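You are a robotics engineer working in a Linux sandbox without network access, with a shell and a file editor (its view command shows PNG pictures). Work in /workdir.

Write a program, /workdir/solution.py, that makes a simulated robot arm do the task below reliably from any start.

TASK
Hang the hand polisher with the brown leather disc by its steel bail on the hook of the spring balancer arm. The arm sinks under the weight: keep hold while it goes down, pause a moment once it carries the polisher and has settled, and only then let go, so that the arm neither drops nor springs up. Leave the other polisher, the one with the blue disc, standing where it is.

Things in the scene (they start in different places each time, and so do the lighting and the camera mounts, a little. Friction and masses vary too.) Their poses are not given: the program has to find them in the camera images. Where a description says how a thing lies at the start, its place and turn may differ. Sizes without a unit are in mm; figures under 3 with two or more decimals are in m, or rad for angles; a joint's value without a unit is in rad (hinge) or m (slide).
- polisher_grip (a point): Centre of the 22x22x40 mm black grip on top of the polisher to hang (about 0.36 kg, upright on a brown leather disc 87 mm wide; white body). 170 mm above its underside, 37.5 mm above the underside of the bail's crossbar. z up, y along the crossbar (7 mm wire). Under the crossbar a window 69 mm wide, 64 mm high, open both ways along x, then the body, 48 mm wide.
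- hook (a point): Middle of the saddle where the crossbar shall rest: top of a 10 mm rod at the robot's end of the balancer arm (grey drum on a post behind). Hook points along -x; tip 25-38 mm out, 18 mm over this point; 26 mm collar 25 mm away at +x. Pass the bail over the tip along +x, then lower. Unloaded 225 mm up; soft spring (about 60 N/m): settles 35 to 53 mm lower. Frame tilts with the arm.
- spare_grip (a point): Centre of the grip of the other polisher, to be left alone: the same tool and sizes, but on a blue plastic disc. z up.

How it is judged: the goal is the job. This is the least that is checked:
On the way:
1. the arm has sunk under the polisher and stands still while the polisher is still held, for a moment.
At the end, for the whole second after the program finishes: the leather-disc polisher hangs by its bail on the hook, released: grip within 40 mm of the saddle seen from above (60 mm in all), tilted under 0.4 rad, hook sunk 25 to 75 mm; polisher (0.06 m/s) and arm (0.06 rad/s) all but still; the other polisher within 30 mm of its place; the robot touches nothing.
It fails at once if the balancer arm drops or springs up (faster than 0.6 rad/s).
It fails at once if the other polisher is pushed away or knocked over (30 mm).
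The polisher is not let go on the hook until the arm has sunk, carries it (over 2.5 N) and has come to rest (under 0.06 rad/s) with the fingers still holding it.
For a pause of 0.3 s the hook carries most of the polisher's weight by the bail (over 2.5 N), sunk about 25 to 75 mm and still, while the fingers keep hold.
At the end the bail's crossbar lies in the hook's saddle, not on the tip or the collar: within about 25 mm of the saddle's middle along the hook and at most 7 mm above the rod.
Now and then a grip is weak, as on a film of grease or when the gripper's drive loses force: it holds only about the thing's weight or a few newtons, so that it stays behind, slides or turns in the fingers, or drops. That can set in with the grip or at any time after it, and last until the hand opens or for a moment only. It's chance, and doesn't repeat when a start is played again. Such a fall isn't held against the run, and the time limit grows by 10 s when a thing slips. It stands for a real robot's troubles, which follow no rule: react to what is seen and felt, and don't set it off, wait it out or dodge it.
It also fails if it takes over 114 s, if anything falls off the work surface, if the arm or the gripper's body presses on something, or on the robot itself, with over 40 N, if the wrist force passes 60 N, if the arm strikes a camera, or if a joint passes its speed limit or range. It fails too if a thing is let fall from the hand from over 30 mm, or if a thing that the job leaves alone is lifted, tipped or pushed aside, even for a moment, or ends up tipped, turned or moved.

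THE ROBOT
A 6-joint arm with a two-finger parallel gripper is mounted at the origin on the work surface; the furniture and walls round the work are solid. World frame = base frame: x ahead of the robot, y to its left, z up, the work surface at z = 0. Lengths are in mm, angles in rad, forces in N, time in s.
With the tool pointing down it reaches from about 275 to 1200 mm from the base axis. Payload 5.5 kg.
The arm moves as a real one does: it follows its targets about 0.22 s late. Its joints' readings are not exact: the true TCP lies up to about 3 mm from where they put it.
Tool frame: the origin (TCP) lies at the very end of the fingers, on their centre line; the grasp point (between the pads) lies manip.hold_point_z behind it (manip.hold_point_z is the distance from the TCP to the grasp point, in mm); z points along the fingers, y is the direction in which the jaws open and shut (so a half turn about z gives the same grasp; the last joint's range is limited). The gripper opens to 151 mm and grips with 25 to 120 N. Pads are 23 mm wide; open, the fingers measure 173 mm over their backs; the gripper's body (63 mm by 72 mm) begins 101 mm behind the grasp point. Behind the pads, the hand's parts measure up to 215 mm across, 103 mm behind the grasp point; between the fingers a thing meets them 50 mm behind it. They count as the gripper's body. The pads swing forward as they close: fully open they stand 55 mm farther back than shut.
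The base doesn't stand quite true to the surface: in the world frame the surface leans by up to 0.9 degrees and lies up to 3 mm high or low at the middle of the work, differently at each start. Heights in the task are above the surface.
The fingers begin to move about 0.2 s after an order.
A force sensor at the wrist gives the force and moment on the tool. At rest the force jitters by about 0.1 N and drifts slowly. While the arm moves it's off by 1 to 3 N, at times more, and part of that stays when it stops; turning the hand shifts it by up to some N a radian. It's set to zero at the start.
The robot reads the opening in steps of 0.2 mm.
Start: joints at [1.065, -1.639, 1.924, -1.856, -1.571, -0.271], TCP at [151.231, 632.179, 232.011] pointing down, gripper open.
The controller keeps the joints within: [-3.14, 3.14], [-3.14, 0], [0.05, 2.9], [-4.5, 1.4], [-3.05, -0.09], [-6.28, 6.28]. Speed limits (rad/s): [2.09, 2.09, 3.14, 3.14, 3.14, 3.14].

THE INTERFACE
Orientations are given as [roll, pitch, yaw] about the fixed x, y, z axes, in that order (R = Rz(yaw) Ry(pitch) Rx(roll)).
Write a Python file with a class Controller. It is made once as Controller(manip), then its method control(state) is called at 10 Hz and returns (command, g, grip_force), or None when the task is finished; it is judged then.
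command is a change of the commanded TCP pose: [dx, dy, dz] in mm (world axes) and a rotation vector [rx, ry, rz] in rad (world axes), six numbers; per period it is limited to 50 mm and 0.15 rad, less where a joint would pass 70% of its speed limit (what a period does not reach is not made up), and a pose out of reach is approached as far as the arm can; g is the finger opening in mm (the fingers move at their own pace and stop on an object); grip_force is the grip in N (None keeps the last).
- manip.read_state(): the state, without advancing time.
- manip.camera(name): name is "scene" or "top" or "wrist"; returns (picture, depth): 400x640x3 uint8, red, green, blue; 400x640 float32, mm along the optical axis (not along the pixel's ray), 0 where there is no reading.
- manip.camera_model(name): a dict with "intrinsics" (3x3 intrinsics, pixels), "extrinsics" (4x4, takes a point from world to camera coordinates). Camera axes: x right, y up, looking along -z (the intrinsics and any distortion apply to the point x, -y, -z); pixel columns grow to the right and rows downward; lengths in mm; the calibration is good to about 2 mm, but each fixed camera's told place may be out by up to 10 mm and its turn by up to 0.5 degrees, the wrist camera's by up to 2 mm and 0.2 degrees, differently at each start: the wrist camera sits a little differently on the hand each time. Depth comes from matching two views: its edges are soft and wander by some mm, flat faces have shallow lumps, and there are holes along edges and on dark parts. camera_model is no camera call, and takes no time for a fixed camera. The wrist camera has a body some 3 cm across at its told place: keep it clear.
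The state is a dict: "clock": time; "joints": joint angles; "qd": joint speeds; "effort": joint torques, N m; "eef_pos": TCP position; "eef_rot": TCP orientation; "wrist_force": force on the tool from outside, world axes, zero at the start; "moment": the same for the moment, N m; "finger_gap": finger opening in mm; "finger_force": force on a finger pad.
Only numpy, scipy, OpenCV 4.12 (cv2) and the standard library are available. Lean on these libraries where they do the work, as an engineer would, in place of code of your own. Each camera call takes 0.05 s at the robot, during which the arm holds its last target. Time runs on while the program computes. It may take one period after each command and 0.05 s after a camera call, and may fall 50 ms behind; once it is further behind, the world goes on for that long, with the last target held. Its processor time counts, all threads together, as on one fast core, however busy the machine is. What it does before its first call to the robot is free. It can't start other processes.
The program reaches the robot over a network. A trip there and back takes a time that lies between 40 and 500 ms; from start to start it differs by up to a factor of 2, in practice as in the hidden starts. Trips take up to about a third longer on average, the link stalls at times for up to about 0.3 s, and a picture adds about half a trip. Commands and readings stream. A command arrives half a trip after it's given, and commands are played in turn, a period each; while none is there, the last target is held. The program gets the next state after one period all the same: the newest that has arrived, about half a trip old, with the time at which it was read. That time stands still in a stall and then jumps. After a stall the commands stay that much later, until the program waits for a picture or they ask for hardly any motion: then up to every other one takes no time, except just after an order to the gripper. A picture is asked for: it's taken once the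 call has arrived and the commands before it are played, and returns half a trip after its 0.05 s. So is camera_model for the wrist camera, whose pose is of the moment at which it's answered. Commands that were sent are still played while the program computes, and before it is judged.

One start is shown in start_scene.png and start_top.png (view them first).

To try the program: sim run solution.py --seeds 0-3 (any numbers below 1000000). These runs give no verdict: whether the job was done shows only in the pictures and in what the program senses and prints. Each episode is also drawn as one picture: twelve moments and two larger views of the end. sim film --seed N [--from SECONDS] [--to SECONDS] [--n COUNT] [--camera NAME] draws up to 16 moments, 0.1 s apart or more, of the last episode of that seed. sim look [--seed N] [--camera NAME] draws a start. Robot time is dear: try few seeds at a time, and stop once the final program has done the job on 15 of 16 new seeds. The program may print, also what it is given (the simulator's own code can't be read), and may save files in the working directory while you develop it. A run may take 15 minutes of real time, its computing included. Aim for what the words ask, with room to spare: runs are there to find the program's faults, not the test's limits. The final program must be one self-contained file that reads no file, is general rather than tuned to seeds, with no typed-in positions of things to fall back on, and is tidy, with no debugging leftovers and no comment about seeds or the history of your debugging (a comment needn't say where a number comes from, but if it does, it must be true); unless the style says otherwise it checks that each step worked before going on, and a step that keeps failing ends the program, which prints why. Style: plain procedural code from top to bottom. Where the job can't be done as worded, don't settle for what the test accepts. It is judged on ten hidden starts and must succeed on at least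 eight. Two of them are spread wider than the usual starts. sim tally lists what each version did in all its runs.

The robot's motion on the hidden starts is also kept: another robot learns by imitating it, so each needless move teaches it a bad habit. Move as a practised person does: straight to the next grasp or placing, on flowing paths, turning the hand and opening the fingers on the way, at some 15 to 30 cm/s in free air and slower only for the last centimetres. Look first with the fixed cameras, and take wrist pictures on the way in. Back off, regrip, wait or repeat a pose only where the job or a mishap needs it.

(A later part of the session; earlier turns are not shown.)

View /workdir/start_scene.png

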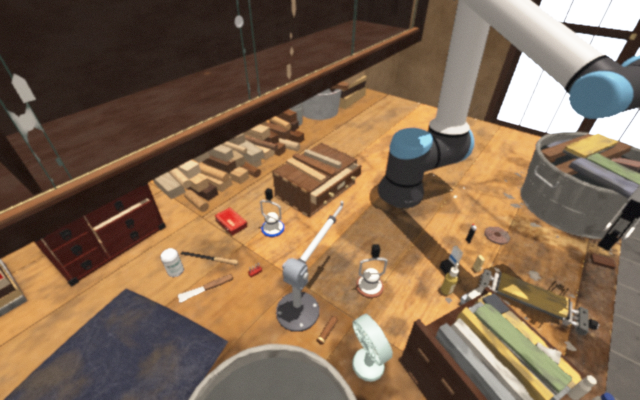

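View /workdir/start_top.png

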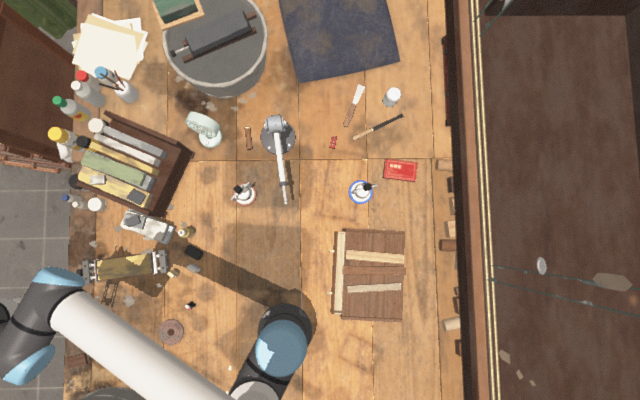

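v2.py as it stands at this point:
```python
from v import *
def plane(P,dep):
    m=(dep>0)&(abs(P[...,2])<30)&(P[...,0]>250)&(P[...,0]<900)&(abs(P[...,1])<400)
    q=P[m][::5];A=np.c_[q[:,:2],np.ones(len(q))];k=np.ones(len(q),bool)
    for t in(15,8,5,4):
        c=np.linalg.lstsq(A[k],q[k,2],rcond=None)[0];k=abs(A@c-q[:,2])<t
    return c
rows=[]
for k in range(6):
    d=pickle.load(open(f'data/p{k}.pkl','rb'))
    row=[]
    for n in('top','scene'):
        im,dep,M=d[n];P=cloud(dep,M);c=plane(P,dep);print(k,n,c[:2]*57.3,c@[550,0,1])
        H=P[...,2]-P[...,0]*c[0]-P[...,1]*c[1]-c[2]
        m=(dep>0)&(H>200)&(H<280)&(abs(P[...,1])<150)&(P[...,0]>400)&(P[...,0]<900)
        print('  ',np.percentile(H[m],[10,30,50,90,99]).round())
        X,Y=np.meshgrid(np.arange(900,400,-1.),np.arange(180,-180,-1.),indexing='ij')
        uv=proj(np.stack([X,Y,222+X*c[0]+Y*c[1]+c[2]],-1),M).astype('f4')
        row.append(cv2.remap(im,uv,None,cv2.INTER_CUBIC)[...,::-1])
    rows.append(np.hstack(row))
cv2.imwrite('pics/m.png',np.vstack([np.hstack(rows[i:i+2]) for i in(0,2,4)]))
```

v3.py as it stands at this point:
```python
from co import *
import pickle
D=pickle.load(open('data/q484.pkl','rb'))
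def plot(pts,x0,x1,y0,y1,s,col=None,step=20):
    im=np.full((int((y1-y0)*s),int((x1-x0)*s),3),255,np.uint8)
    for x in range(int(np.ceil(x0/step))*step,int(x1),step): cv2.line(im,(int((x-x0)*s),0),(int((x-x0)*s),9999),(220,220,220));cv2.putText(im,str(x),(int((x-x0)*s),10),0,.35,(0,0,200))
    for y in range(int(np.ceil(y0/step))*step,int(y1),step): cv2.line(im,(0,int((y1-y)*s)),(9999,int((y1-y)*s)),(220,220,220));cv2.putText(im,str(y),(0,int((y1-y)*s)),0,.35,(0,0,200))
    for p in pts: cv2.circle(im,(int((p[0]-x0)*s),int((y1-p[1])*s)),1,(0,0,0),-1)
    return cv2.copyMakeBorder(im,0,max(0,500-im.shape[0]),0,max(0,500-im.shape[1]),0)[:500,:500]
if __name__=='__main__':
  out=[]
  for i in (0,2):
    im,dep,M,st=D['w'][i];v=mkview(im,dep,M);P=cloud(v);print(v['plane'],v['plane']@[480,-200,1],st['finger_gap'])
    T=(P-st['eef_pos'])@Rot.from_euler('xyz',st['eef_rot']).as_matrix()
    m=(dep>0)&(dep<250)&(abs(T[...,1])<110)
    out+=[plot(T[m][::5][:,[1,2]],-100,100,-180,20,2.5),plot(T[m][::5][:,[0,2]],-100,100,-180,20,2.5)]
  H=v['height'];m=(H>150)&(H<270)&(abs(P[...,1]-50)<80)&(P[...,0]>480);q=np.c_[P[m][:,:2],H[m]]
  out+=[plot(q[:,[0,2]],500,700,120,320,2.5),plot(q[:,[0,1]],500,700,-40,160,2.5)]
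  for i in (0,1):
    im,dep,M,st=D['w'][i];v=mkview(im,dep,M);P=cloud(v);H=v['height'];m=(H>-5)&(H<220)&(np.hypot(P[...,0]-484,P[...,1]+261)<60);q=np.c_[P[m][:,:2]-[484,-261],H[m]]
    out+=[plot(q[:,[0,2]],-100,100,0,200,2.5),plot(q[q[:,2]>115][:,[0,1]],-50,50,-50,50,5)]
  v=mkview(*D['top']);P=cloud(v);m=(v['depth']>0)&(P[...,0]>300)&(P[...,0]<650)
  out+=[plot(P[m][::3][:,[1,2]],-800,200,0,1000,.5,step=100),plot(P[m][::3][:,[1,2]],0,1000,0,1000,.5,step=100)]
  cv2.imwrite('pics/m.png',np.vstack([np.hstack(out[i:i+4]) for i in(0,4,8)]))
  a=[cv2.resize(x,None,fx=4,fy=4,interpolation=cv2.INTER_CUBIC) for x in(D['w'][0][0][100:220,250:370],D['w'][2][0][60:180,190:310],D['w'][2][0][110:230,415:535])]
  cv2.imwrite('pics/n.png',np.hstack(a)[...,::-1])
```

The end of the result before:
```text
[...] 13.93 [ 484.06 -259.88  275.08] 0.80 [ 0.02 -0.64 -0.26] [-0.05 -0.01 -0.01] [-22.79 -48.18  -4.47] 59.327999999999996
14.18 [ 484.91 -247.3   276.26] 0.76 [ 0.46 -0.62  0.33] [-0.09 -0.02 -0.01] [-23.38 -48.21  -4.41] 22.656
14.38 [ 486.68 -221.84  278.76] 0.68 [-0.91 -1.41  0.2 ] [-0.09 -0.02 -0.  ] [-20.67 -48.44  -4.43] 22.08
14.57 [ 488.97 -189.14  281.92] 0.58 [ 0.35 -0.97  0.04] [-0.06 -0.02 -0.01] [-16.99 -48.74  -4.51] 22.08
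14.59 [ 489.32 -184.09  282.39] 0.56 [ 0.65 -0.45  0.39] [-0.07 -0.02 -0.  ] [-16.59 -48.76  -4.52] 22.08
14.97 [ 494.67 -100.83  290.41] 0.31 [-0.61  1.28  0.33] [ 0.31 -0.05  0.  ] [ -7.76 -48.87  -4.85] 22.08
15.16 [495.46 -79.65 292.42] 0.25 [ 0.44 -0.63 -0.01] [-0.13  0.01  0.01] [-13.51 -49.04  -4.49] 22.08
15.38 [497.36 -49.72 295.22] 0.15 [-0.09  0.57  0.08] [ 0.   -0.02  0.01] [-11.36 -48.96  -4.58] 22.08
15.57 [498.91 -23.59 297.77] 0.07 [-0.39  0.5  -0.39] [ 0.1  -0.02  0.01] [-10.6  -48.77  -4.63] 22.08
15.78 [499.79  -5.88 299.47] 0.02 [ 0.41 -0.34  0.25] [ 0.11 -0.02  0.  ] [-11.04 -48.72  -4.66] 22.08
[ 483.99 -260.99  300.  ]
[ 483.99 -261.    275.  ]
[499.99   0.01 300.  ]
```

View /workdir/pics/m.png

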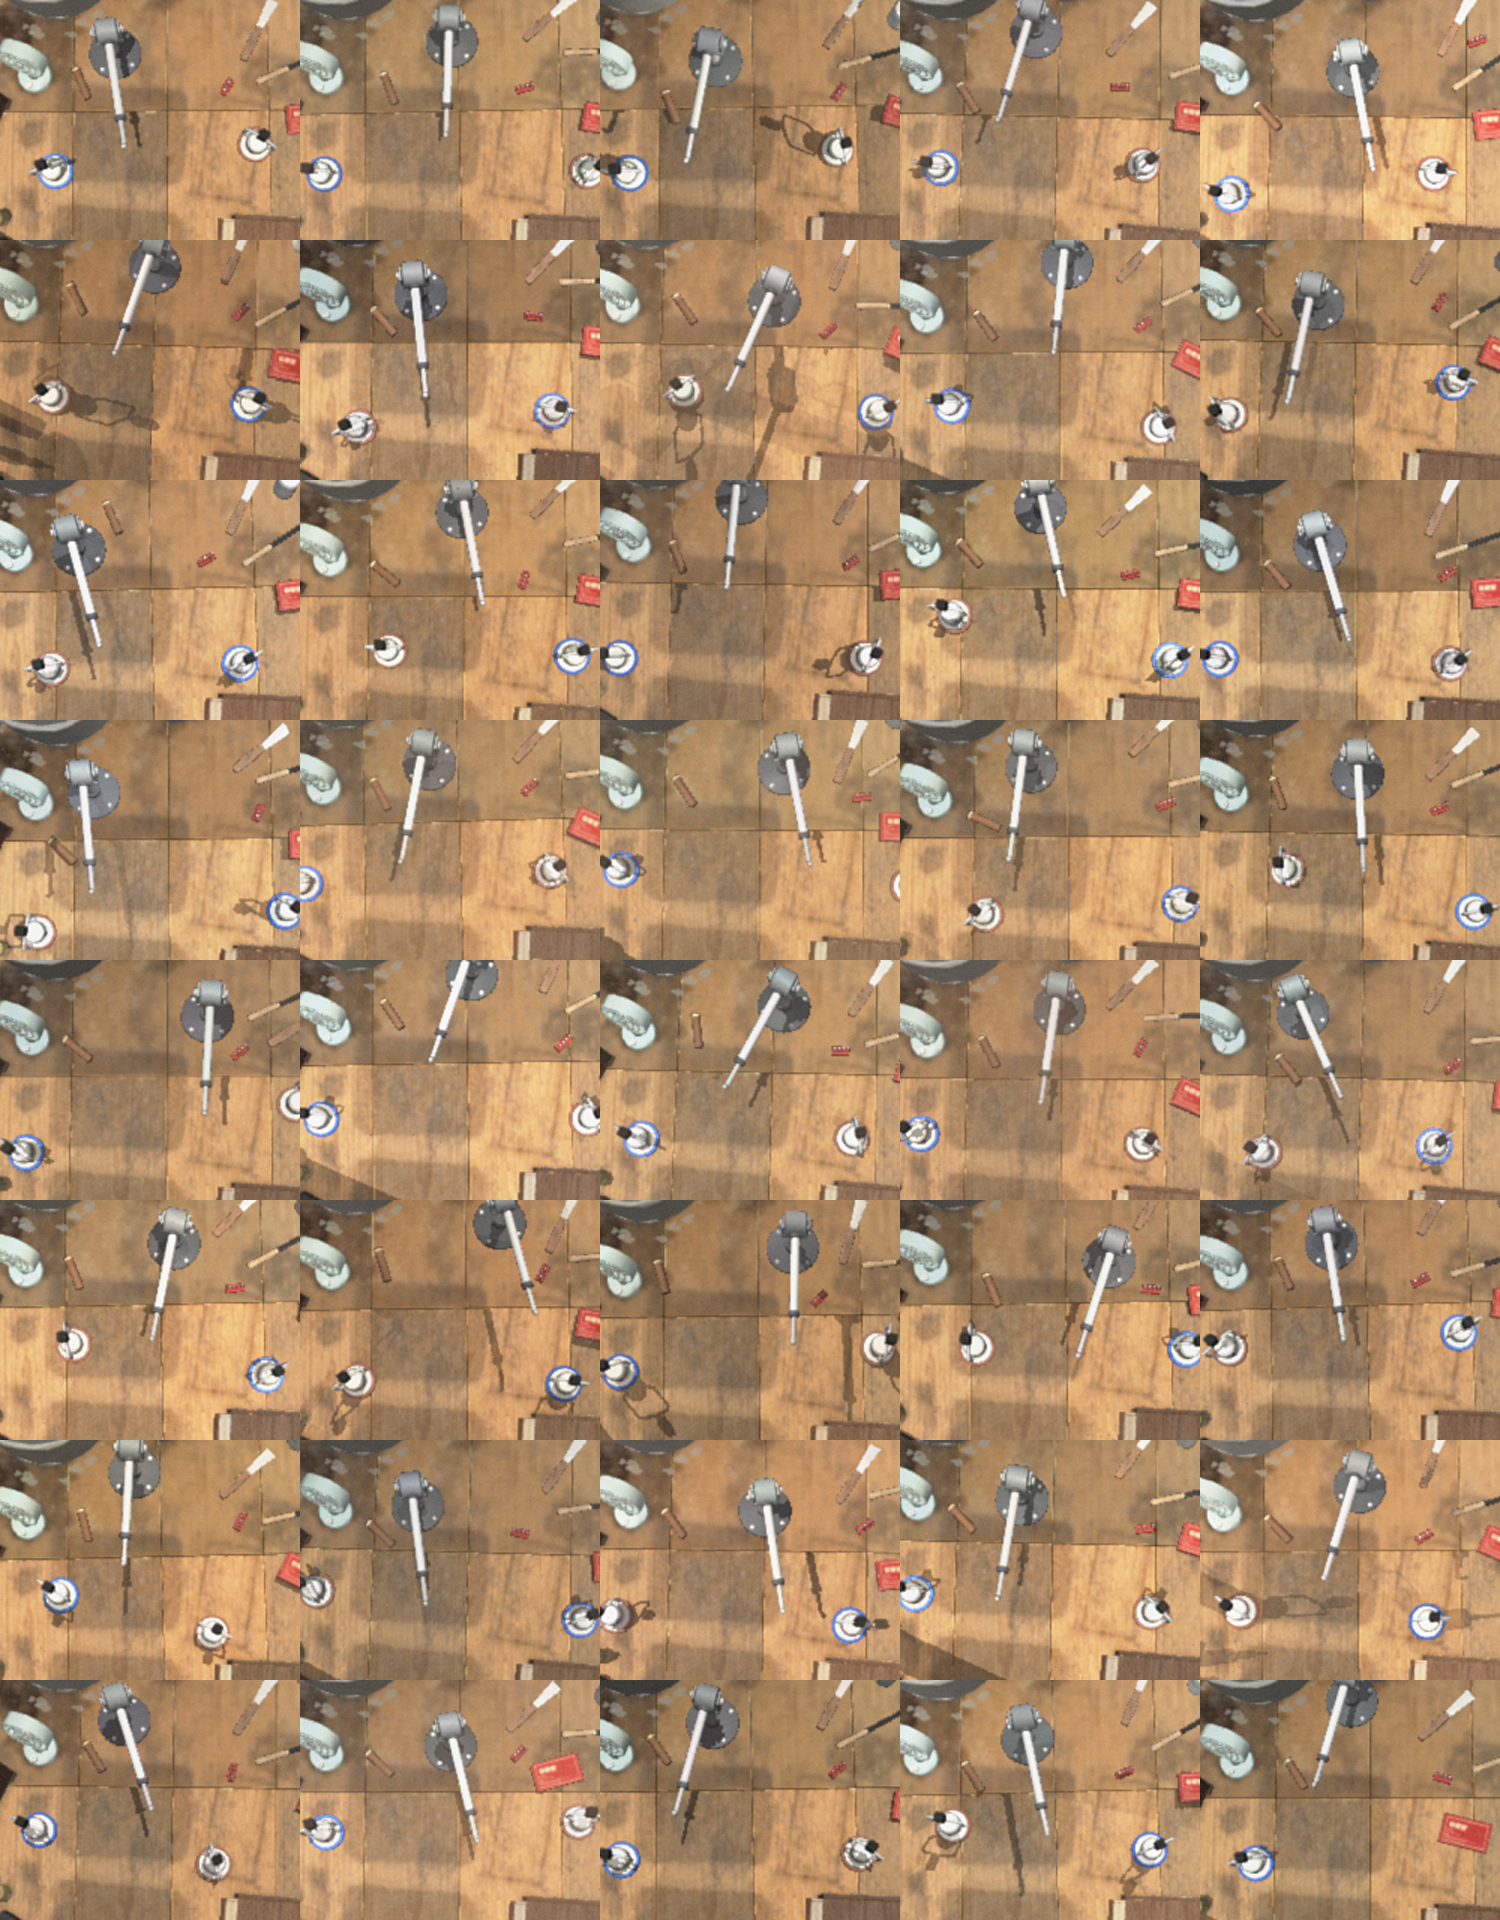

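```bash
cd /workdir; cat > solution.py <<'E'
"""Hang the leather-disc polisher on the spring balancer's hook.

The fixed cameras find both polishers and the balancer. One wrist picture above
the polisher fixes the grasp; a second, in front of the hook, measures the hook
and the polisher in the fingers. The polisher is lowered until the spring carries
it, held still, and let go. Lengths are in mm, poses are 4x4 matrices.
"""
from itertools import product
from types import SimpleNamespace

import cv2
import numpy as np
from scipy.interpolate import BPoly
from scipy.optimize import least_squares
from scipy.spatial import cKDTree
from scipy.spatial.transform import Rotation

# Polisher frame: origin at the middle of the underside, y along the crossbar.
GRIP_WIDTH = 22.0
GRIP_Z = 170.0
CROSSBAR_Z = 132.5                  # underside of the crossbar
WINDOW_Z = 100.5                    # middle of the window under it
BAIL = np.array([[0, 0, 136], [0, 20, 134], [0, 38, 128], [0, 38, 74], [0, 24, 56]], float)
WEIGHT = 3.53                       # N, nominal

# Hook frame: origin at the saddle, x towards the drum.
HOOK_HEIGHT = 225.0
HOOK_PITCH = 0.11                   # the unloaded arm rises towards the hook
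SPRING = 0.06                       # N/mm
SINK = 44.0                         # nominal travel under the polisher

# Motion.
PERIOD = 0.1
FAST, CARRY, NEAR, LOWER = 280.0, 220.0, 90.0, 45.0     # mm/s
ACCELERATION = 500.0
TURN_COST = 170.0                   # mm of path that one radian counts as
LOOK_HEIGHT = 275.0                 # fingertips clear of the hook's tip
GRASP_Z = 154.0                     # fingertips, in the polisher frame
OPENING = 52.0
GRIP_FORCE = 60.0
MARGIN = 25.0                       # clearance aimed for in free moves
ATTEMPTS = 4

# Map of the part of the bench that is searched.
CELL = 3.0
MAP_X, MAP_Y = np.meshgrid(np.arange(250, 950, CELL), np.arange(-480, 480, CELL), indexing="ij")
UP = np.array([0.0, 0.0, 1.0])


class Failure(Exception):
    """The job cannot go on."""


class Mishap(Exception):
    """This attempt went wrong; another one may follow."""


# ---------------------------------------------------------------- geometry

def pose(xyz=(0, 0, 0), yaw=0.0, pitch=0.0, roll=0.0):
    T = np.eye(4)
    T[:3, :3] = Rotation.from_euler("xyz", [roll, pitch, yaw]).as_matrix()
    T[:3, 3] = xyz
    return T


def moved(T, offset):
    T = T.copy()
    T[:3, 3] += offset
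    return T


def to_world(T, points):
    return np.asarray(points, float) @ T[:3, :3].T + T[:3, 3]


def to_local(T, points):
    return (points - T[:3, 3]) @ T[:3, :3]


def yaw_of(T):
    return np.arctan2(T[1, 0], T[0, 0])


def turn_between(A, B):
    return Rotation.from_matrix(B[:3, :3] @ A[:3, :3].T).as_rotvec()


def bezier(*controls, n=60):
    return BPoly(np.array(controls, float)[:, None, :], [0, 1])(np.linspace(0, 1, n))


def wire_distance(p, a, b, radius):
    a, along = np.array(a, float), np.subtract(b, a)
    t = np.clip((p - a) @ along / (along @ along), 0, 1)
    return np.linalg.norm(p - a - t[:, None] * along, axis=1) - radius


def box_distance(*excess):
    """Signed distance to a box or cylinder, from how far each coordinate is outside it."""
    excess = np.array(excess)
    return np.linalg.norm(np.maximum(excess, 0), axis=0) + np.minimum(excess.max(0), 0)


def polisher_distance(p):
    p = np.c_[np.abs(p[:, :2]), p[:, 2]]
    x, y, z = p.T
    r = np.hypot(x, y)
    parts = [wire_distance(p, a, b, 3.5) for a, b in zip(BAIL, BAIL[1:])]
    parts += [box_distance(x - 8, y - 8, abs(z - GRIP_Z) - 17) - 3,     # grip
              box_distance(r - 20, abs(z - 34) - 30) - 4,               # body
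              box_distance(r - 35, abs(z - 9) - 9),                     # backing plate
              box_distance(r - 43.5, abs(z - 5) - 5)]                   # disc
    return np.min(parts, axis=0)


def balancer_distance(p):
    x, r = p[:, 0], np.hypot(p[:, 1], p[:, 2] + 5)
    return np.min([wire_distance(p, (-25, 0, -5), (25, 0, -5), 5),      # rod
                   wire_distance(p, (-25, 0, -5), (-33, 0, 11), 5),     # tip
                   box_distance(r - 13, abs(x - 31) - 6),               # collar
                   box_distance(r - 9, abs(x - 120) - 85)], axis=0)     # tube


def hand_distance(p, gap):
    x, y, back = abs(p[:, 0]), abs(p[:, 1]), -p[:, 2]
    return np.min([box_distance(x - 12, abs(y - gap / 2 - 6) - 6, abs(back - 28) - 28),   # fingers
                   box_distance(x - 21, y - gap / 2 - 35, abs(back - 90) - 42),           # links
                   box_distance(x - 36, y - 40, abs(back - 210) - 90)], axis=0)           # body


def skin(distance, low, high, step):
    """Points on the surface of a shape."""
    grid = np.mgrid[tuple(slice(a, b, step) for a, b in zip(low, high))].reshape(3, -1).T
    return grid[abs(distance(grid)) < step / 2]


POLISHER_SKIN = skin(polisher_distance, (-48, -48, 0), (49, 49, 195), 8.0)
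BALANCER_SKIN = skin(balancer_distance, (-40, -15, -20), (210, 16, 25), 5.0)


# -------------------------------------------------------------- perception

def make_view(picture, depth, intrinsics, extrinsics):
    """A picture with each pixel's world point and its height above the bench."""
    v, u = np.indices(depth.shape)
    (fx, _, cx), (_, fy, cy), _ = intrinsics
    rays = np.stack([(u - cx) / fx, (cy - v) / fy, -np.ones(depth.shape)], -1)
    points = to_local(extrinsics, rays * depth[..., None])
    x, y, z = np.moveaxis(points, -1, 0)
    bench = points[(depth > 0) & (abs(z) < 30) & (x > 250) & (x < 900) & (abs(y) < 420)][::7]
    if len(bench) < 200:
        raise Failure("the bench is not in the picture")
    rows, keep = np.c_[bench[:, :2], np.ones(len(bench))], np.ones(len(bench), bool)
    for tolerance in (15, 8, 5, 4):
        plane = np.linalg.lstsq(rows[keep], bench[keep, 2], rcond=None)[0]
        keep = abs(rows @ plane - bench[:, 2]) < tolerance
    height = np.where(depth > 0, z - plane[0] * x - plane[1] * y - plane[2], np.nan)
    edge = cv2.morphologyEx(depth, cv2.MORPH_GRADIENT, np.ones((3, 3), np.uint8))
    return SimpleNamespace(rgb=picture.astype(np.float32), points=points, height=height, plane=plane,
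                           crisp=(depth > 0) & (edge < 14), K=intrinsics, E=extrinsics)


def fixed_view(manip, name):
    model = manip.camera_model(name)
    return make_view(*manip.camera(name), model["intrinsics"], model["extrinsics"])


def on_bench(plane, points):
    """World points from x, y and height above the bench."""
    points = np.array(points, float)
    points[..., 2] += points[..., :2] @ plane[:2] + plane[2]
    return points


def sample(view, image, points):
    """Values of an image at a 2-D array of points (x, y, height above the bench)."""
    p = to_world(view.E, on_bench(view.plane, points))
    u = view.K[0, 2] - view.K[0, 0] * p[..., 0] / p[..., 2]
    v = view.K[1, 2] + view.K[1, 1] * p[..., 1] / p[..., 2]
    return cv2.remap(image.astype(np.float32), u.astype(np.float32), v.astype(np.float32), cv2.INTER_LINEAR)


def layer(view, image, height):
    """An image redrawn on the bench map as if all in it were at one height."""
    return sample(view, image, np.stack([MAP_X, MAP_Y, np.full(MAP_X.shape, height)], -1))


def ring_mean(image, inner, outer):
    n = int(outer / CELL) + 1
    r = np.hypot(*np.mgrid[-n:n + 1, -n:n + 1]) * CELL
    kernel = ((r >= inner) & (r <= outer)).astype(np.float32)
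    return cv2.filter2D(image, -1, kernel / kernel.sum())


def whiteness(view):
    return np.clip((view.rgb.min(-1) - 110) / 70, 0, 1)


def polisher_maps(view):
    """How much each map cell looks like a standing polisher (0 to 4), and how blue its disc is."""
    dark = np.clip((100 - view.rgb.max(-1)) / 40, 0, 1)
    tall = ~((view.height < 35) | (view.height > 200))
    score = (ring_mean(layer(view, dark, 185), 0, 9)
             + ring_mean(layer(view, whiteness(view), 20), 0, 33)
             + ring_mean(layer(view, tall, 60), 0, 20)
             + ring_mean(layer(view, abs(view.height) < 20, 0), 55, 70))
    blue = ring_mean(layer(view, view.rgb[..., 2] - view.rgb[..., 0] > 25, 6), 35, 45)
    return score, blue


def peak(score):
    cell = np.unravel_index(score.argmax(), score.shape)
    return np.array([MAP_X[cell], MAP_Y[cell]]), cell


def map_distance(xy):
    return np.hypot(MAP_X - xy[0], MAP_Y - xy[1])


def bail_evidence(view, xy, yaws):
    """For each yaw, how much of the bail it predicts shows as raised grey wire."""
    wire = np.vstack([np.linspace(BAIL[1], BAIL[2], 8), np.linspace(BAIL[2], BAIL[3], 8)])
    wire = np.vstack([wire, wire * [1, -1, 1]])
    points = np.array([to_world(pose((*xy, 0), yaw), wire) for yaw in yaws])
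    grey = np.clip(view.rgb[..., 2] / (view.rgb[..., 0] + 1), 0.5, 1) * 2 - 1
    return sample(view, grey + ~(view.height < 75), points).mean(1)


def find_polishers(top, scene):
    """Rough poses (heights above the bench) of the leather polisher and the blue one."""
    (score, blue), (side_score, _) = polisher_maps(top), polisher_maps(scene)
    both = score + cv2.dilate(side_score, np.ones((21, 21), np.uint8))
    yaws = np.arange(0, np.pi, 0.05)
    found = []
    for _ in range(2):
        xy, cell = peak(both)
        if both[cell] < 5.6:
            raise Failure("the fixed cameras do not show two polishers")
        both[map_distance(xy) < 90] = 0
        side_xy, _ = peak(side_score * (map_distance(xy) < 45))
        evidence = bail_evidence(top, xy, yaws) + bail_evidence(scene, side_xy, yaws)
        found.append((blue[cell], pose((*xy, 0), yaws[evidence.argmax()])))
    found.sort(key=lambda item: item[0])
    if found[1][0] - found[0][0] < 0.1:
        raise Failure("cannot tell the leather disc from the blue one")
    return found[0][1], found[1][1]


def find_hook(top):
    """Rough pose of the hook: a raised white tube, a dark collar, then a thin bright rod."""
    white = layer(top, whiteness(top), 219)
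    raised = layer(top, ~((top.height < 150) | (top.height > 260)), 219)
    dx, dy = np.mgrid[-66:67, -66:67] * CELL
    best = (-np.inf, None)
    for yaw in np.arange(-1.2, 1.21, 0.05):
        s, t = dx * np.cos(yaw) + dy * np.sin(yaw), abs(dy * np.cos(yaw) - dx * np.sin(yaw))

        def patch(s0, s1, t0, t1):
            inside = ((s >= s0) & (s <= s1) & (t >= t0) & (t <= t1)).astype(np.float32)
            return inside / inside.sum()

        tube, flanks = patch(42, 185, 0, 7), patch(0, 170, 22, 32)
        look = tube - patch(0, 170, 12, 20) - 0.5 * patch(26, 36, 0, 8) + 0.5 * patch(-30, 20, 0, 3)
        score = cv2.filter2D(white, -1, look) + cv2.filter2D(raised, -1, tube - flanks)
        xy, cell = peak(score)
        if score[cell] > best[0]:
            best = (score[cell], pose((*xy, HOOK_HEIGHT), yaw, HOOK_PITCH))
    if best[0] < 1.2:
        raise Failure("the top camera does not show the balancer")
    return best[1]


def fit(distance, points, guess, stiffness, pivot=(0, 0, 0)):
    """Move a shape onto the points near it; stiffness resists its three turns about the pivot.

    Returns the pose and the points, in the shape's frame, that lie on its surface.
    """
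    def placed(change):
        step = np.eye(4)
        step[:3, :3] = Rotation.from_rotvec(change[3:] / 100).as_matrix()
        step[:3, 3] = change[:3] + pivot - step[:3, :3] @ pivot
        return guess @ step

    def residuals(change, near, scale):
        d = distance(to_local(placed(change), near))
        return np.r_[np.sign(d) * scale * np.sqrt(np.log1p((d / scale) ** 2)),
                     0.02 * change[:3], change[3:] * stiffness]

    change = np.zeros(6)
    points = points[np.linalg.norm(points - guess[:3, 3], axis=1) < 260]
    for reach, scale in ((30, 6.0), (8, 1.5)):
        near = points[distance(to_local(placed(change), points)) < reach]
        near = near[::len(near) // 700 + 1]
        change = least_squares(residuals, change, args=(near, scale), ftol=1e-3, max_nfev=15).x
    local = to_local(placed(change), points)
    return placed(change), local[abs(distance(local)) < 3]


def fit_polisher(points, guess, stiffness=(0.3, 0.3, 0.02)):
    """The polisher's pose near a guess, or None if its body and bail are not there."""
    found, on = fit(polisher_distance, points, guess, stiffness, pivot=np.array([0, 0, GRIP_Z]))
    body = np.sum((on[:, 2] > 25) & (on[:, 2] < 70))
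    bail = np.sum((on[:, 2] > 75) & (on[:, 2] < 142))
    return found if body > 100 and bail > 15 else None


def fit_hook(points, guess):
    """The hook's pose near a guess, or None if rod and tube are not there."""
    fits = [fit(balancer_distance, points, guess @ pose((shift, 0, 0)), (30, 0.3, 0.02))
            for shift in (-8, 8)]
    found, on = max(fits, key=lambda item: len(item[1]))
    return found if np.sum(on[:, 0] < 24) > 40 and np.sum(on[:, 0] > 25) > 100 else None


def clutter(top, polishers, hook):
    """Points (x, y, height) on the other things that stand on the bench."""
    points = np.dstack([top.points[..., :2], top.height])[(top.height > 25) & (top.height < 290)]
    for polisher in polishers:
        points = points[np.linalg.norm(points[:, :2] - polisher[:2, 3], axis=1) > 62]
    local = to_local(pose(hook[:3, 3], yaw_of(hook)), points)
    return points[(abs(local[:, 1]) > 55) | (local[:, 0] < -80) | (local[:, 0] > 190)]


# ---------------------------------------------------------------- planning

def obstacles(world):
    return np.vstack([world.clutter, to_world(world.spare, POLISHER_SKIN), to_world(world.hook, BALANCER_SKIN)])


def hanging_pose(hook, hold, hand):
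    """Hand pose that puts the crossbar upright on the unloaded saddle, with the least turn."""
    crossbar = hook[:3, 3] - CROSSBAR_Z * UP
    options = [pose(crossbar, yaw_of(hook) + flip) @ np.linalg.inv(hold) for flip in (0, np.pi)]
    return min(options, key=lambda T: np.linalg.norm(turn_between(hand, T)) - 0.5 * T[:3, 0] @ hook[:3, 0])


def choose_grasp(world, hand):
    """Hand pose on the grip: jaws along the crossbar unless something is in their way."""
    points = obstacles(world)
    points = points[np.linalg.norm(points[:, :2] - world.polisher[:2, 3], axis=1) < 130]

    def cost(quarter):
        grasp = grasps[quarter]
        hang = hanging_pose(world.hook, np.linalg.inv(grasp) @ world.polisher, grasp)
        room = hand_distance(to_local(grasp, points), OPENING).min(initial=MARGIN)
        turns = np.linalg.norm(turn_between(hand, grasp)) + np.linalg.norm(turn_between(grasp, hang))
        return turns + 3.0 * (quarter % 2) - 1.5 * hang[:3, 0] @ world.hook[:3, 0] + 0.8 * max(0, 18 - room)

    tip = to_world(world.polisher, GRASP_Z * UP)
    grasps = [pose(tip, yaw_of(world.polisher) + quarter * np.pi / 2, roll=np.pi) for quarter in range(4)]
    return grasps[min(range(4), key=cost)]


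def turn_share(path, begin=0.0, end=1.0):
    """How much of the hand's turn is done at each point of a path."""
    s = np.r_[0, np.cumsum(np.linalg.norm(np.diff(path, axis=0), axis=1) + 1e-6)]
    t = np.clip((s / s[-1] - begin) / (end - begin), 0, 1)
    return (t + t * t * (3 - 2 * t)) / 2


def plan_carry(world, grasp, hold):
    """The shortest clear curve from the grasp to a place where the window faces the hook's tip."""
    hang = hanging_pose(world.hook, hold, grasp)
    level = pose(yaw=yaw_of(world.hook))
    body = np.vstack([to_world(hold, POLISHER_SKIN[::2]),
                      skin(lambda p: hand_distance(p, GRIP_WIDTH), (-24, -48, -84), (25, 49, 1), 12.0)])
    tree, turn, start = cKDTree(obstacles(world)), turn_between(grasp, hang), grasp[:3, 3]
    rise = CROSSBAR_Z - WINDOW_Z + 3
    ends = [(-72, 0, rise), (-60, 0, rise + 6), (-60, 14, rise + 6), (-60, -14, rise + 6)]
    aways = [np.zeros(3)] + [to_world(pose(yaw=a), (r, 0, 0)) for a in np.arange(6) * np.pi / 3 for r in (60, 130)]
    routes = []
    for (rank, offset), away, swing in product(enumerate(ends), aways, (15, 60, 120)):
        end = hang[:3, 3] + to_world(level, offset)
        first = start + away + (end - start) * [0.15, 0.15, 0.9]
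        last = end + (start - end) * [0.2, 0.2, 0] - swing * level[:3, 0]
        path = bezier(start, start + 45 * UP, first, last, end)
        routes.append((np.linalg.norm(np.diff(path, axis=0), axis=1).sum() + 60 * (rank > 0), path))
    best = (np.inf, None)
    for length, path in sorted(routes, key=lambda route: route[0]):
        if length > best[0]:
            break
        turns = Rotation.from_rotvec(turn_share(path, 0.15)[2::3, None] * turn).as_matrix() @ grasp[:3, :3]
        swept = body @ turns.transpose(0, 2, 1) + path[2::3, None]
        room = np.minimum(tree.query(swept, distance_upper_bound=MARGIN)[0].min(1), MARGIN)
        cost = length + 0.3 * np.sum((MARGIN - room) ** 2)
        if cost < best[0]:
            best = (cost, path)
    return best[1], hang


# ------------------------------------------------------------------ motion

def sensed_pose(state):
    roll, pitch, yaw = state["eef_rot"]
    return pose(state["eef_pos"], yaw, pitch, roll)


def step(arm, target):
    """Command one period; while holding, watch for the polisher leaving the fingers."""
    command = np.r_[target[:3, 3] - arm.hand[:3, 3], turn_between(arm.hand, target)]
    arm.hand = target
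    arm.state = yield command, arm.opening, GRIP_FORCE
    if arm.holding and arm.state["finger_gap"] < GRIP_WIDTH - 6:
        arm.holding = False
        raise Mishap("the polisher slipped out of the fingers")


def pause(arm, seconds):
    """Stand still; returns the vertical wrist force of each period."""
    forces = []
    for _ in range(round(seconds / PERIOD)):
        yield from step(arm, arm.hand)
        forces.append(arm.state["wrist_force"][2])
    return np.array(forces)


def travel(arm, path, speed, facing=None, share=None):
    """Follow a path from rest to rest, turning on the way; speed may differ from point to point."""
    start = arm.hand
    turn = turn_between(start, start if facing is None else facing)
    share = turn_share(path) if share is None else share
    course = np.c_[path, share * np.linalg.norm(turn) * TURN_COST]
    ds = np.linalg.norm(np.diff(course, axis=0), axis=1) + 1e-6
    v = np.ones(len(path)) * speed
    v[[0, -1]] = 0
    for i in range(len(ds)):
        v[i + 1] = min(v[i + 1], np.sqrt(v[i] ** 2 + 2 * ACCELERATION * ds[i]))
    for i in reversed(range(len(ds))):
        v[i] = min(v[i], np.sqrt(v[i + 1] ** 2 + 2 * ACCELERATION * ds[i]))
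    clock = np.r_[0, np.cumsum(2 * ds / (v[1:] + v[:-1]))]
    for t in np.linspace(0, clock[-1], int(clock[-1] / PERIOD) + 2)[1:]:
        target = pose([np.interp(t, clock, axis) for axis in path.T])
        target[:3, :3] = Rotation.from_rotvec(np.interp(t, clock, share) * turn).as_matrix() @ start[:3, :3]
        yield from step(arm, target)


def shift(arm, offset, speed):
    yield from travel(arm, bezier(arm.hand[:3, 3], arm.hand[:3, 3] + offset), speed)


def wrist_view(arm):
    """Let the arm catch up and take a wrist picture; view.things are its points off bench and hand."""
    yield from pause(arm, 0.4)
    picture, depth = arm.manip.camera("wrist")
    arm.state = arm.manip.read_state()
    hand = sensed_pose(arm.state)
    view = make_view(picture, depth, arm.intrinsics, arm.mount @ np.linalg.inv(hand))
    points = view.points[view.crisp & (view.height > 14) & (view.height < 290)]
    view.things = points[hand_distance(to_local(hand, points), arm.state["finger_gap"]) > 3]
    view.hand = hand
    return view


def resting_force(arm, seconds):
    """Vertical wrist force, averaged for a time once the arm has arrived and stands still."""
    for _ in range(30):
        arrived = np.linalg.norm(arm.state["eef_pos"] - arm.hand[:3, 3]) < 0.7
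        if arrived and np.abs(arm.state["qd"]).max() < 0.01:
            break
        yield from pause(arm, PERIOD)
    first = arm.state["wrist_force"][2]
    return np.mean([first, *(yield from pause(arm, seconds))])


# ----------------------------------------------------------------- the job

def survey(manip):
    top, scene = fixed_view(manip, "top"), fixed_view(manip, "scene")
    polisher, spare = find_polishers(top, scene)
    hook = find_hook(top)
    return SimpleNamespace(polisher=polisher, spare=spare, hook=hook, clutter=clutter(top, (polisher, spare), hook))


def reach_over(arm, world):
    """Swing over the things on the bench to just above the polisher, jaws ready."""
    grasp = choose_grasp(world, arm.hand)
    start, end = arm.hand[:3, 3], np.r_[grasp[:2, 3], LOOK_HEIGHT]
    middle = (start + end) / 2
    middle[:2] *= max(1, 480 / np.linalg.norm(middle[:2]))      # round the robot's base
    middle[2] = LOOK_HEIGHT + 60
    first = np.r_[start[:2] + (middle - start)[:2] * 0.3, LOOK_HEIGHT + 50]
    arm.opening = OPENING
    yield from travel(arm, bezier(start, first, middle, end + 35 * UP, end), FAST, grasp)


def look_at_polisher(arm, world):
    """Measure the polisher from close by, and move what the top camera saw into line with it."""
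    view = yield from wrist_view(arm)
    rough = world.polisher[:2, 3]
    xy, _ = peak(polisher_maps(view)[0] * (map_distance(rough) < 45))
    yaws = np.arange(0, np.pi, 0.05)
    guess = pose(on_bench(view.plane, (*xy, 0)), yaws[bail_evidence(view, xy, yaws).argmax()])
    world.polisher = fit_polisher(view.things, guess, (3, 3, 0.02))
    if world.polisher is None:
        raise Failure("the wrist camera does not show the polisher where the fixed cameras do")
    offset = np.r_[world.polisher[:2, 3] - rough, 0]
    world.clutter = on_bench(view.plane, world.clutter + offset)
    for thing in (world.spare, world.hook):
        thing[:3, 3] = on_bench(view.plane, thing[:3, 3] + offset)
    world.plane = view.plane


def pick_up(arm, world):
    """Come down on the grip and close; returns the polisher's pose in the hand and the empty hand's force."""
    grasp = choose_grasp(world, arm.hand)
    start, end = arm.hand[:3, 3], grasp[:3, 3]
    above = np.r_[end[:2], start[2]]
    path = bezier(start, above - 15 * UP, above - 40 * UP, end)
    speed = np.where(path[:, 2] - end[2] > 35, CARRY, NEAR)
    empty = arm.state["wrist_force"][2]
    yield from travel(arm, path, speed, grasp, turn_share(path, 0, 0.55))
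    yield from pause(arm, 0.1)
    arm.opening = 0.0
    for _ in range(25):
        yield from pause(arm, PERIOD)
        if arm.state["finger_force"] > GRIP_FORCE / 2:
            break
    if abs(arm.state["finger_gap"] - GRIP_WIDTH) > 4:
        raise Mishap("the fingers did not close on the grip")
    arm.holding = True
    return np.linalg.inv(grasp) @ world.polisher, empty


def bring_to_hook(arm, world, hold):
    """Carry the polisher to the hook and measure both; returns the polisher's pose in the hand."""
    path, hang = plan_carry(world, arm.hand, hold)
    speed = np.where(path[:, 2] - path[0, 2] < 10, NEAR, CARRY)
    yield from travel(arm, path, speed, hang, turn_share(path, 0.15))
    view = yield from wrist_view(arm)
    on_hook = balancer_distance(to_local(world.hook, view.things)) < 12
    held = fit_polisher(view.things[~on_hook], view.hand @ hold)
    if held is None:
        raise Mishap("the polisher is not in the fingers as it was gripped")
    hook = fit_hook(view.things[polisher_distance(to_local(held, view.things)) > 10], world.hook)
    if hook is None:
        raise Failure("the wrist camera does not show the hook")
    world.hook = hook
    return np.linalg.inv(view.hand) @ held


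def hang_up(arm, world, hold, empty):
    """Pass the bail over the tip, sink with the arm until it carries the polisher, and pause."""
    loaded = yield from resting_force(arm, 0.2)
    hang = hanging_pose(world.hook, hold, arm.hand)
    saddle = hang[:3, 3]
    over = saddle + (CROSSBAR_Z - WINDOW_Z + 3) * UP
    ahead = over - 40 * pose(yaw=yaw_of(world.hook))[:3, 0]
    thread = bezier(arm.hand[:3, 3], ahead, over, over, saddle + 6 * UP)
    path = np.vstack([thread, bezier(thread[-1], saddle - SINK * UP)[1:]])
    speed = np.where(path[:, 2] > saddle[2] + 8, NEAR, LOWER)
    yield from travel(arm, path, speed, hang, turn_share(path, 0, 0.25))
    force = yield from resting_force(arm, 0.5)
    print("empty %.2f loaded %.2f sunk %.2f: W %.2f carried %.2f" % (empty, loaded, force, empty - loaded, force - loaded))


def let_go(arm, world):
    """Open, rise clear of the grip, and see that the polisher hangs."""
    arm.holding, arm.opening = False, OPENING
    for _ in range(25):
        yield from pause(arm, PERIOD)
        if arm.state["finger_gap"] > GRIP_WIDTH + 12:
            break
    else:
        raise Failure("the fingers do not open")
    yield from shift(arm, 85 * UP, 160.0)
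    view = yield from wrist_view(arm)


def job(manip):
    state, wrist = manip.read_state(), manip.camera_model("wrist")
    hand = sensed_pose(state)
    arm = SimpleNamespace(manip=manip, state=state, hand=hand, opening=state["finger_gap"], holding=False,
                          intrinsics=wrist["intrinsics"], mount=wrist["extrinsics"] @ hand)
    world = survey(manip)
    yield from reach_over(arm, world)
    yield from look_at_polisher(arm, world)
    hold, empty = yield from pick_up(arm, world)
    hold = yield from bring_to_hook(arm, world, hold)
    yield from hang_up(arm, world, hold, empty)
    yield from let_go(arm, world)


class Controller:
    def __init__(self, manip):
        self.steps = job(manip)
        self.started = False

    def control(self, state):
        try:
            command = self.steps.send(state if self.started else None)
        except StopIteration:
            return None
        except (Failure, Mishap) as reason:
            print("Stopped:", reason)
            return None
        self.started = True
        return command
E
cat > t1.py <<'E'
import pickle,time,glob,numpy as np,cv2
import solution as S
from solution import *
np.set_printoptions(precision=2,suppress=True,linewidth=200)
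def mv(t): return make_view(t[0],t[1],t[2]['intrinsics'],t[2]['extrinsics'])
def draw(view,Ts,skins,c,half=30,sc=6):
    im=cv2.resize(view.rgb.astype('u1')[...,::-1],None,fx=sc,fy=sc,interpolation=cv2.INTER_CUBIC)
    def pr(P):
        p=to_world(view.E,P);return (np.c_[view.K[0,2]-view.K[0,0]*p[:,0]/p[:,2],view.K[1,2]+view.K[1,1]*p[:,1]/p[:,2]]+.5)*sc
    for T,sk in zip(Ts,skins):
        for u in pr(to_world(T,sk)): cv2.circle(im,(int(u[0]),int(u[1])),1,(0,255,0),-1)
    u=pr(np.array([c]))[0].astype(int);h=half*sc
    im=cv2.copyMakeBorder(im,h,h,h,h,0)
    return im[u[1]:u[1]+2*h,u[0]:u[0]+2*h]
W=np.vstack([np.linspace(a,b,8) for a,b in zip(BAIL,BAIL[1:])]);W=np.vstack([W,W*[1,-1,1],[[x,y,190] for x in(-11,11) for y in(-11,11)],[[43.5*np.cos(a),43.5*np.sin(a),10] for a in np.arange(0,6.28,.2)],[[24*np.cos(a),24*np.sin(a),66] for a in np.arange(0,6.28,.3)]])
HK=np.array([[x,0,-5] for x in range(-25,200,10)]+[[x,y,-5] for x in(25,37) for y in(-13,13)]+[[-33,0,11]])
if __name__=='__main__':
  out=[];print(len(POLISHER_SKIN),len(BALANCER_SKIN))
  for f in sorted(glob.glob('data/[pq]*')):
    D=pickle.load(open(f,'rb'));t=time.process_time();top,sc=mv(D['top']),mv(D['scene']);t0=time.process_time()
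    p,s=find_polishers(top,sc);t1=time.process_time();h=find_hook(top);t2=time.process_time()
    w=SimpleNamespace(polisher=p,spare=s,hook=h,clutter=clutter(top,(p,s),h))
    g=choose_grasp(w,pose((0,0,0),1.33,roll=np.pi));path,hang=plan_carry(w,g,np.linalg.inv(g)@p)
    print(f,p[:2,3],yaw_of(p),h[:2,3],yaw_of(h),'grasp',yaw_of(g),yaw_of(hang),np.diff([t,t0,t1,t2,time.process_time()]))
    b=lambda T:moved(T,on_bench(top.plane,T[:3,3])-T[:3,3])
    out.append(np.vstack([draw(top,[b(T)],[K],T[:3,3]+o,22) for T,K,o in((p,W,100*UP),(s,W,100*UP),(h,HK,0))]))
  cv2.imwrite('pics/m.png',np.hstack(out));out=[]
  for i,x in enumerate(D['w']):
    v=mv(x);pts=v.points[v.crisp&(v.height>14)&(v.height<290)];pts=pts[hand_distance(to_local(sensed_pose(x[3]),pts),x[3]['finger_gap'])>3]
    t=time.process_time();xy,_=peak(polisher_maps(v)[0]*(map_distance(p[:2,3])<45));yaws=np.arange(0,np.pi,.05)
    g=pose(on_bench(v.plane,(*xy,0)),yaws[bail_evidence(v,xy,yaws).argmax()])
    T=fit_polisher(pts,g,(3,3,.02));print(g[:3,3],yaw_of(g),T[:3,3],T[:3,2],yaw_of(T),time.process_time()-t)
    out.append(draw(v,[T],[W],T[:3,3]+100*UP,50,5))
  t=time.process_time();T=fit_hook(pts,h);print(h[:3,3],T[:3,3],T[:3,0],on_bench(v.plane,(*T[:2,3],225)),time.process_time()-t);out.append(draw(v,[T],[HK],T[:3,3],50,5))
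  cv2.imwrite('pics/n.png',np.hstack(out))
E
OMP_NUM_THREADS=1 python3 t1.py
```

View /workdir/pics/m.png

View /workdir/pics/n.png

```text
418 728
data/p0.pkl [406. 237.] 1.7000000000000002 [529. -36.] -0.24999999999999908 grasp 1.7000000000000002 -0.24999999999999908 [0.03 0.1  0.34 0.03]
data/p1.pkl [484. 234.] 2.75 [574.  51.] -0.24999999999999908 grasp -0.39159265358979334 -0.24999999999999928 [0.02 0.09 0.32 0.03]
data/p2.pkl [424. 264.] 2.75 [553.  30.] -0.29999999999999916 grasp -0.39159265358979334 -0.29999999999999916 [0.01 0.09 0.33 0.03]
data/p3.pkl [367. 249.] 1.8 [577.  45.] -0.19999999999999904 grasp 1.8 -0.19999999999999907 [0.02 0.1  0.34 0.03]
data/p4.pkl [ 517. -213.] 3.0500000000000003 [586.  -6.] -0.3499999999999992 grasp -0.09159265358979267 -0.34999999999999903 [0.01 0.09 0.35 0.04]
data/p5.pkl [448. 183.] 2.85 [604.  30.] -0.49999999999999933 grasp -0.29159265358979364 -0.4999999999999998 [0.01 0.09 0.34 0.03]
data/q484.pkl [ 484. -261.] 1.85 [559.  48.] 0.050000000000001155 grasp 1.85 0.0500000000000011 [0.01 0.09 0.35 0.03]
[ 490.   -258.      1.42] 1.8 [ 484.7  -255.61    1.09] [ 0.02 -0.01  1.  ] 1.6850739894330051 0.07906868099999986
[ 490.   -255.      1.48] 1.85 [ 484.9  -257.87    1.3 ] [0.01 0.   1.  ] 1.9387492685730732 0.07610741600000015
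[ 487.   -252.     -0.07] 1.85 [ 484.5  -254.16   -0.76] [ 0.01 -0.02  1.  ] 1.780366265844154 0.08268966099999986
[559.  48. 225.] [560.46  54.74 226.79] [ 0.99  0.02 -0.12] [560.46  54.74 226.93] 0.03906401099999979
```

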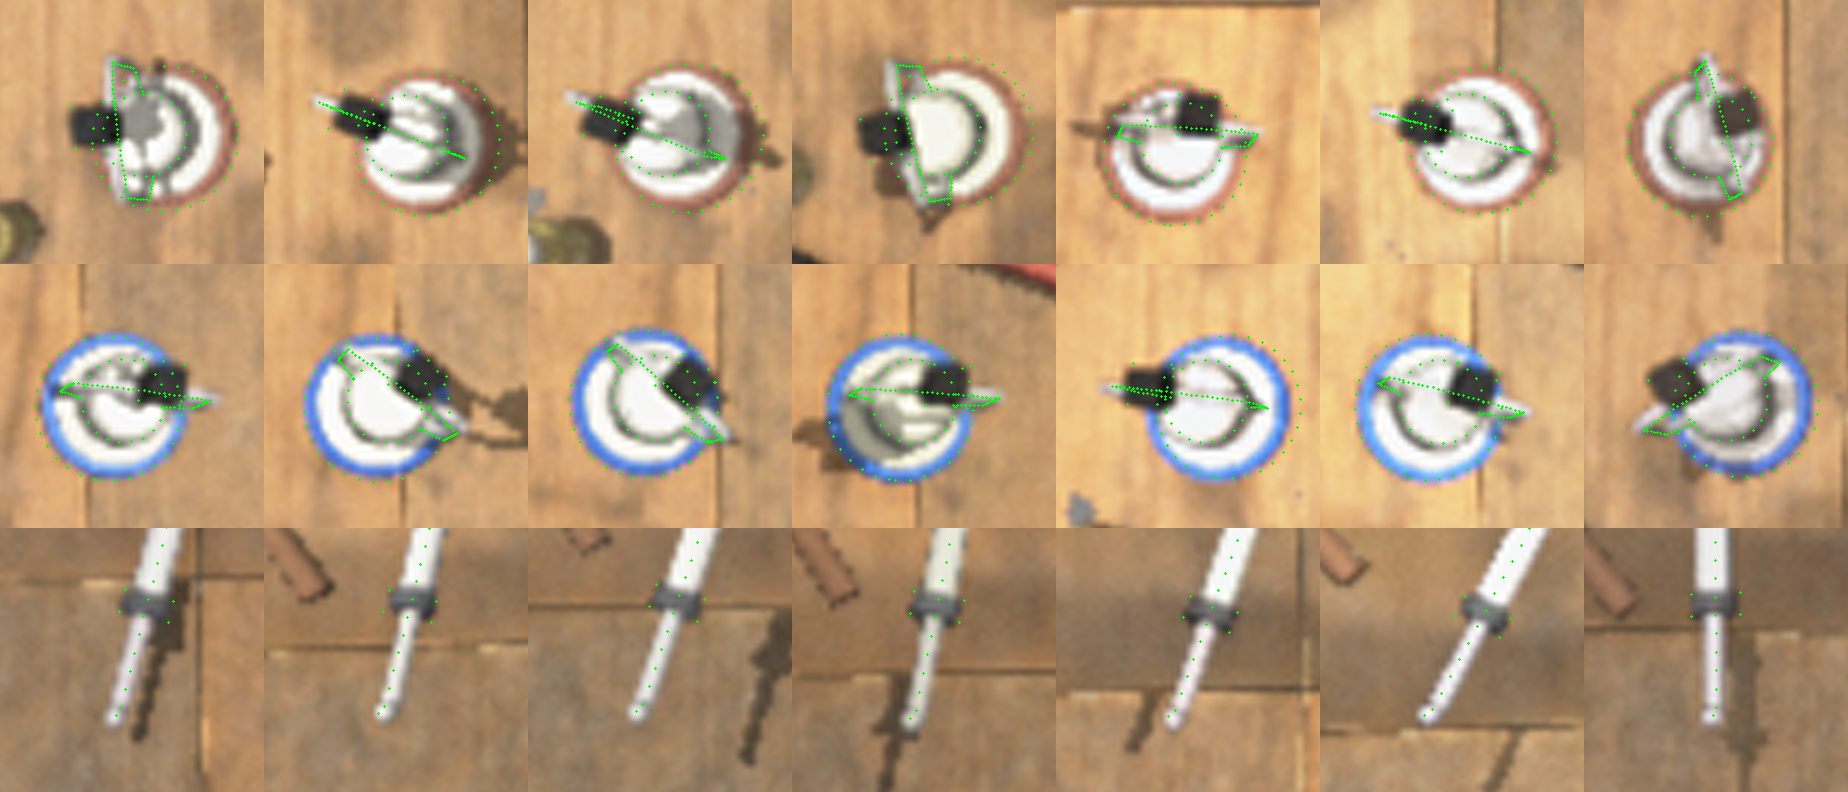

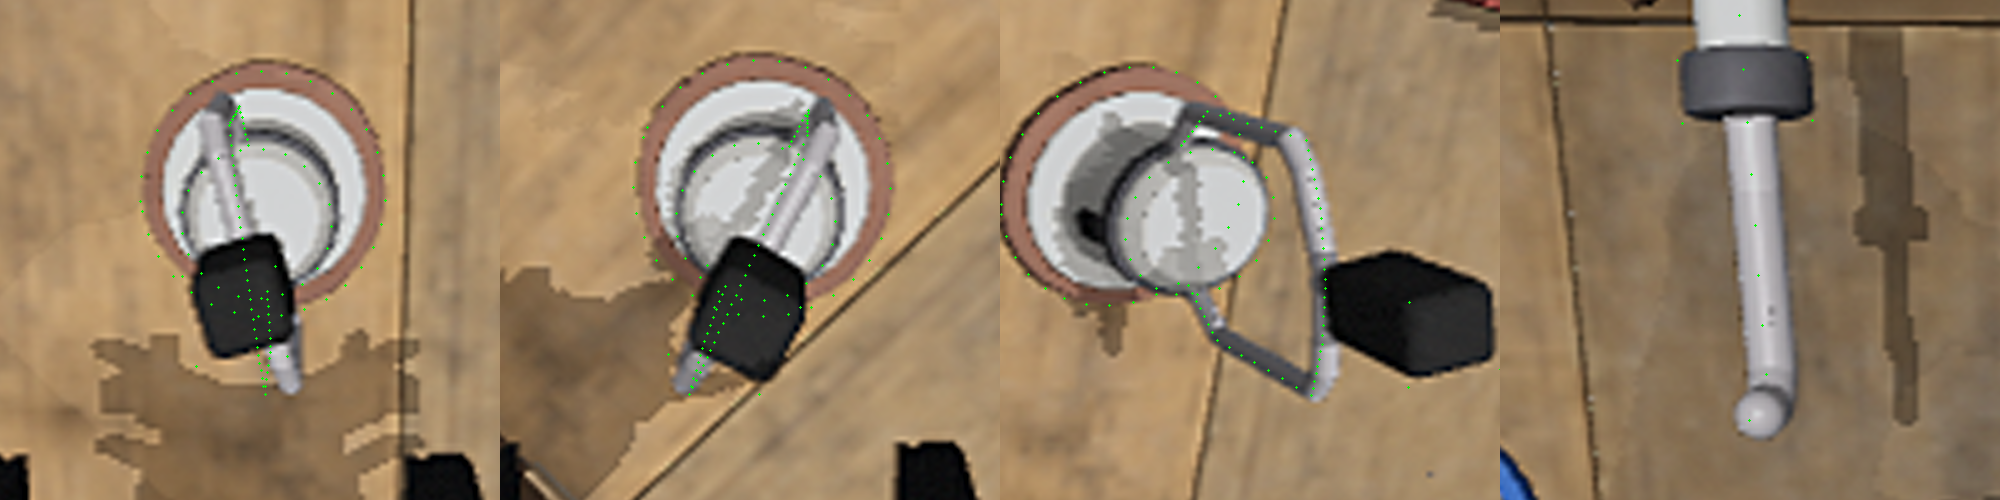

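```bash
cd /workdir; python3 - <<'E'
s=open('solution.py').read()
s=s.replace("""    parts = [wire_distance(p, a, b, 3.5) for a, b in zip(BAIL, BAIL[1:])]
""","""    # Depth readings of thin wire fall near its axis, so the bail is taken as a line.
    parts = [wire_distance(p, a, b, 0) for a, b in zip(BAIL, BAIL[1:])]
""").replace("box_distance(r - 20, abs(z - 34) - 30) - 4,               # body","box_distance(r - 19, abs(z - 34) - 28) - 6,               # body")
open('solution.py','w').write(s)
E
OMP_NUM_THREADS=1 python3 t1.py | tail -4
```

View /workdir/pics/n.png

```text
[ 490.   -258.      1.42] 1.8 [ 484.45 -255.18    1.18] [ 0.02 -0.01  1.  ] 1.7788719754297304 0.08371925199999986
[ 490.   -255.      1.48] 1.85 [ 484.69 -258.27    1.39] [0.01 0.   1.  ] 1.8444899229948704 0.07720591700000057
[ 487.   -252.     -0.07] 1.85 [ 484.32 -255.15   -0.68] [ 0.01 -0.01  1.  ] 1.8812582551180834 0.0785944719999998
[559.  48. 225.] [560.46  54.74 226.79] [ 0.99  0.02 -0.12] [560.46  54.74 226.93] 0.03947565999999991
```

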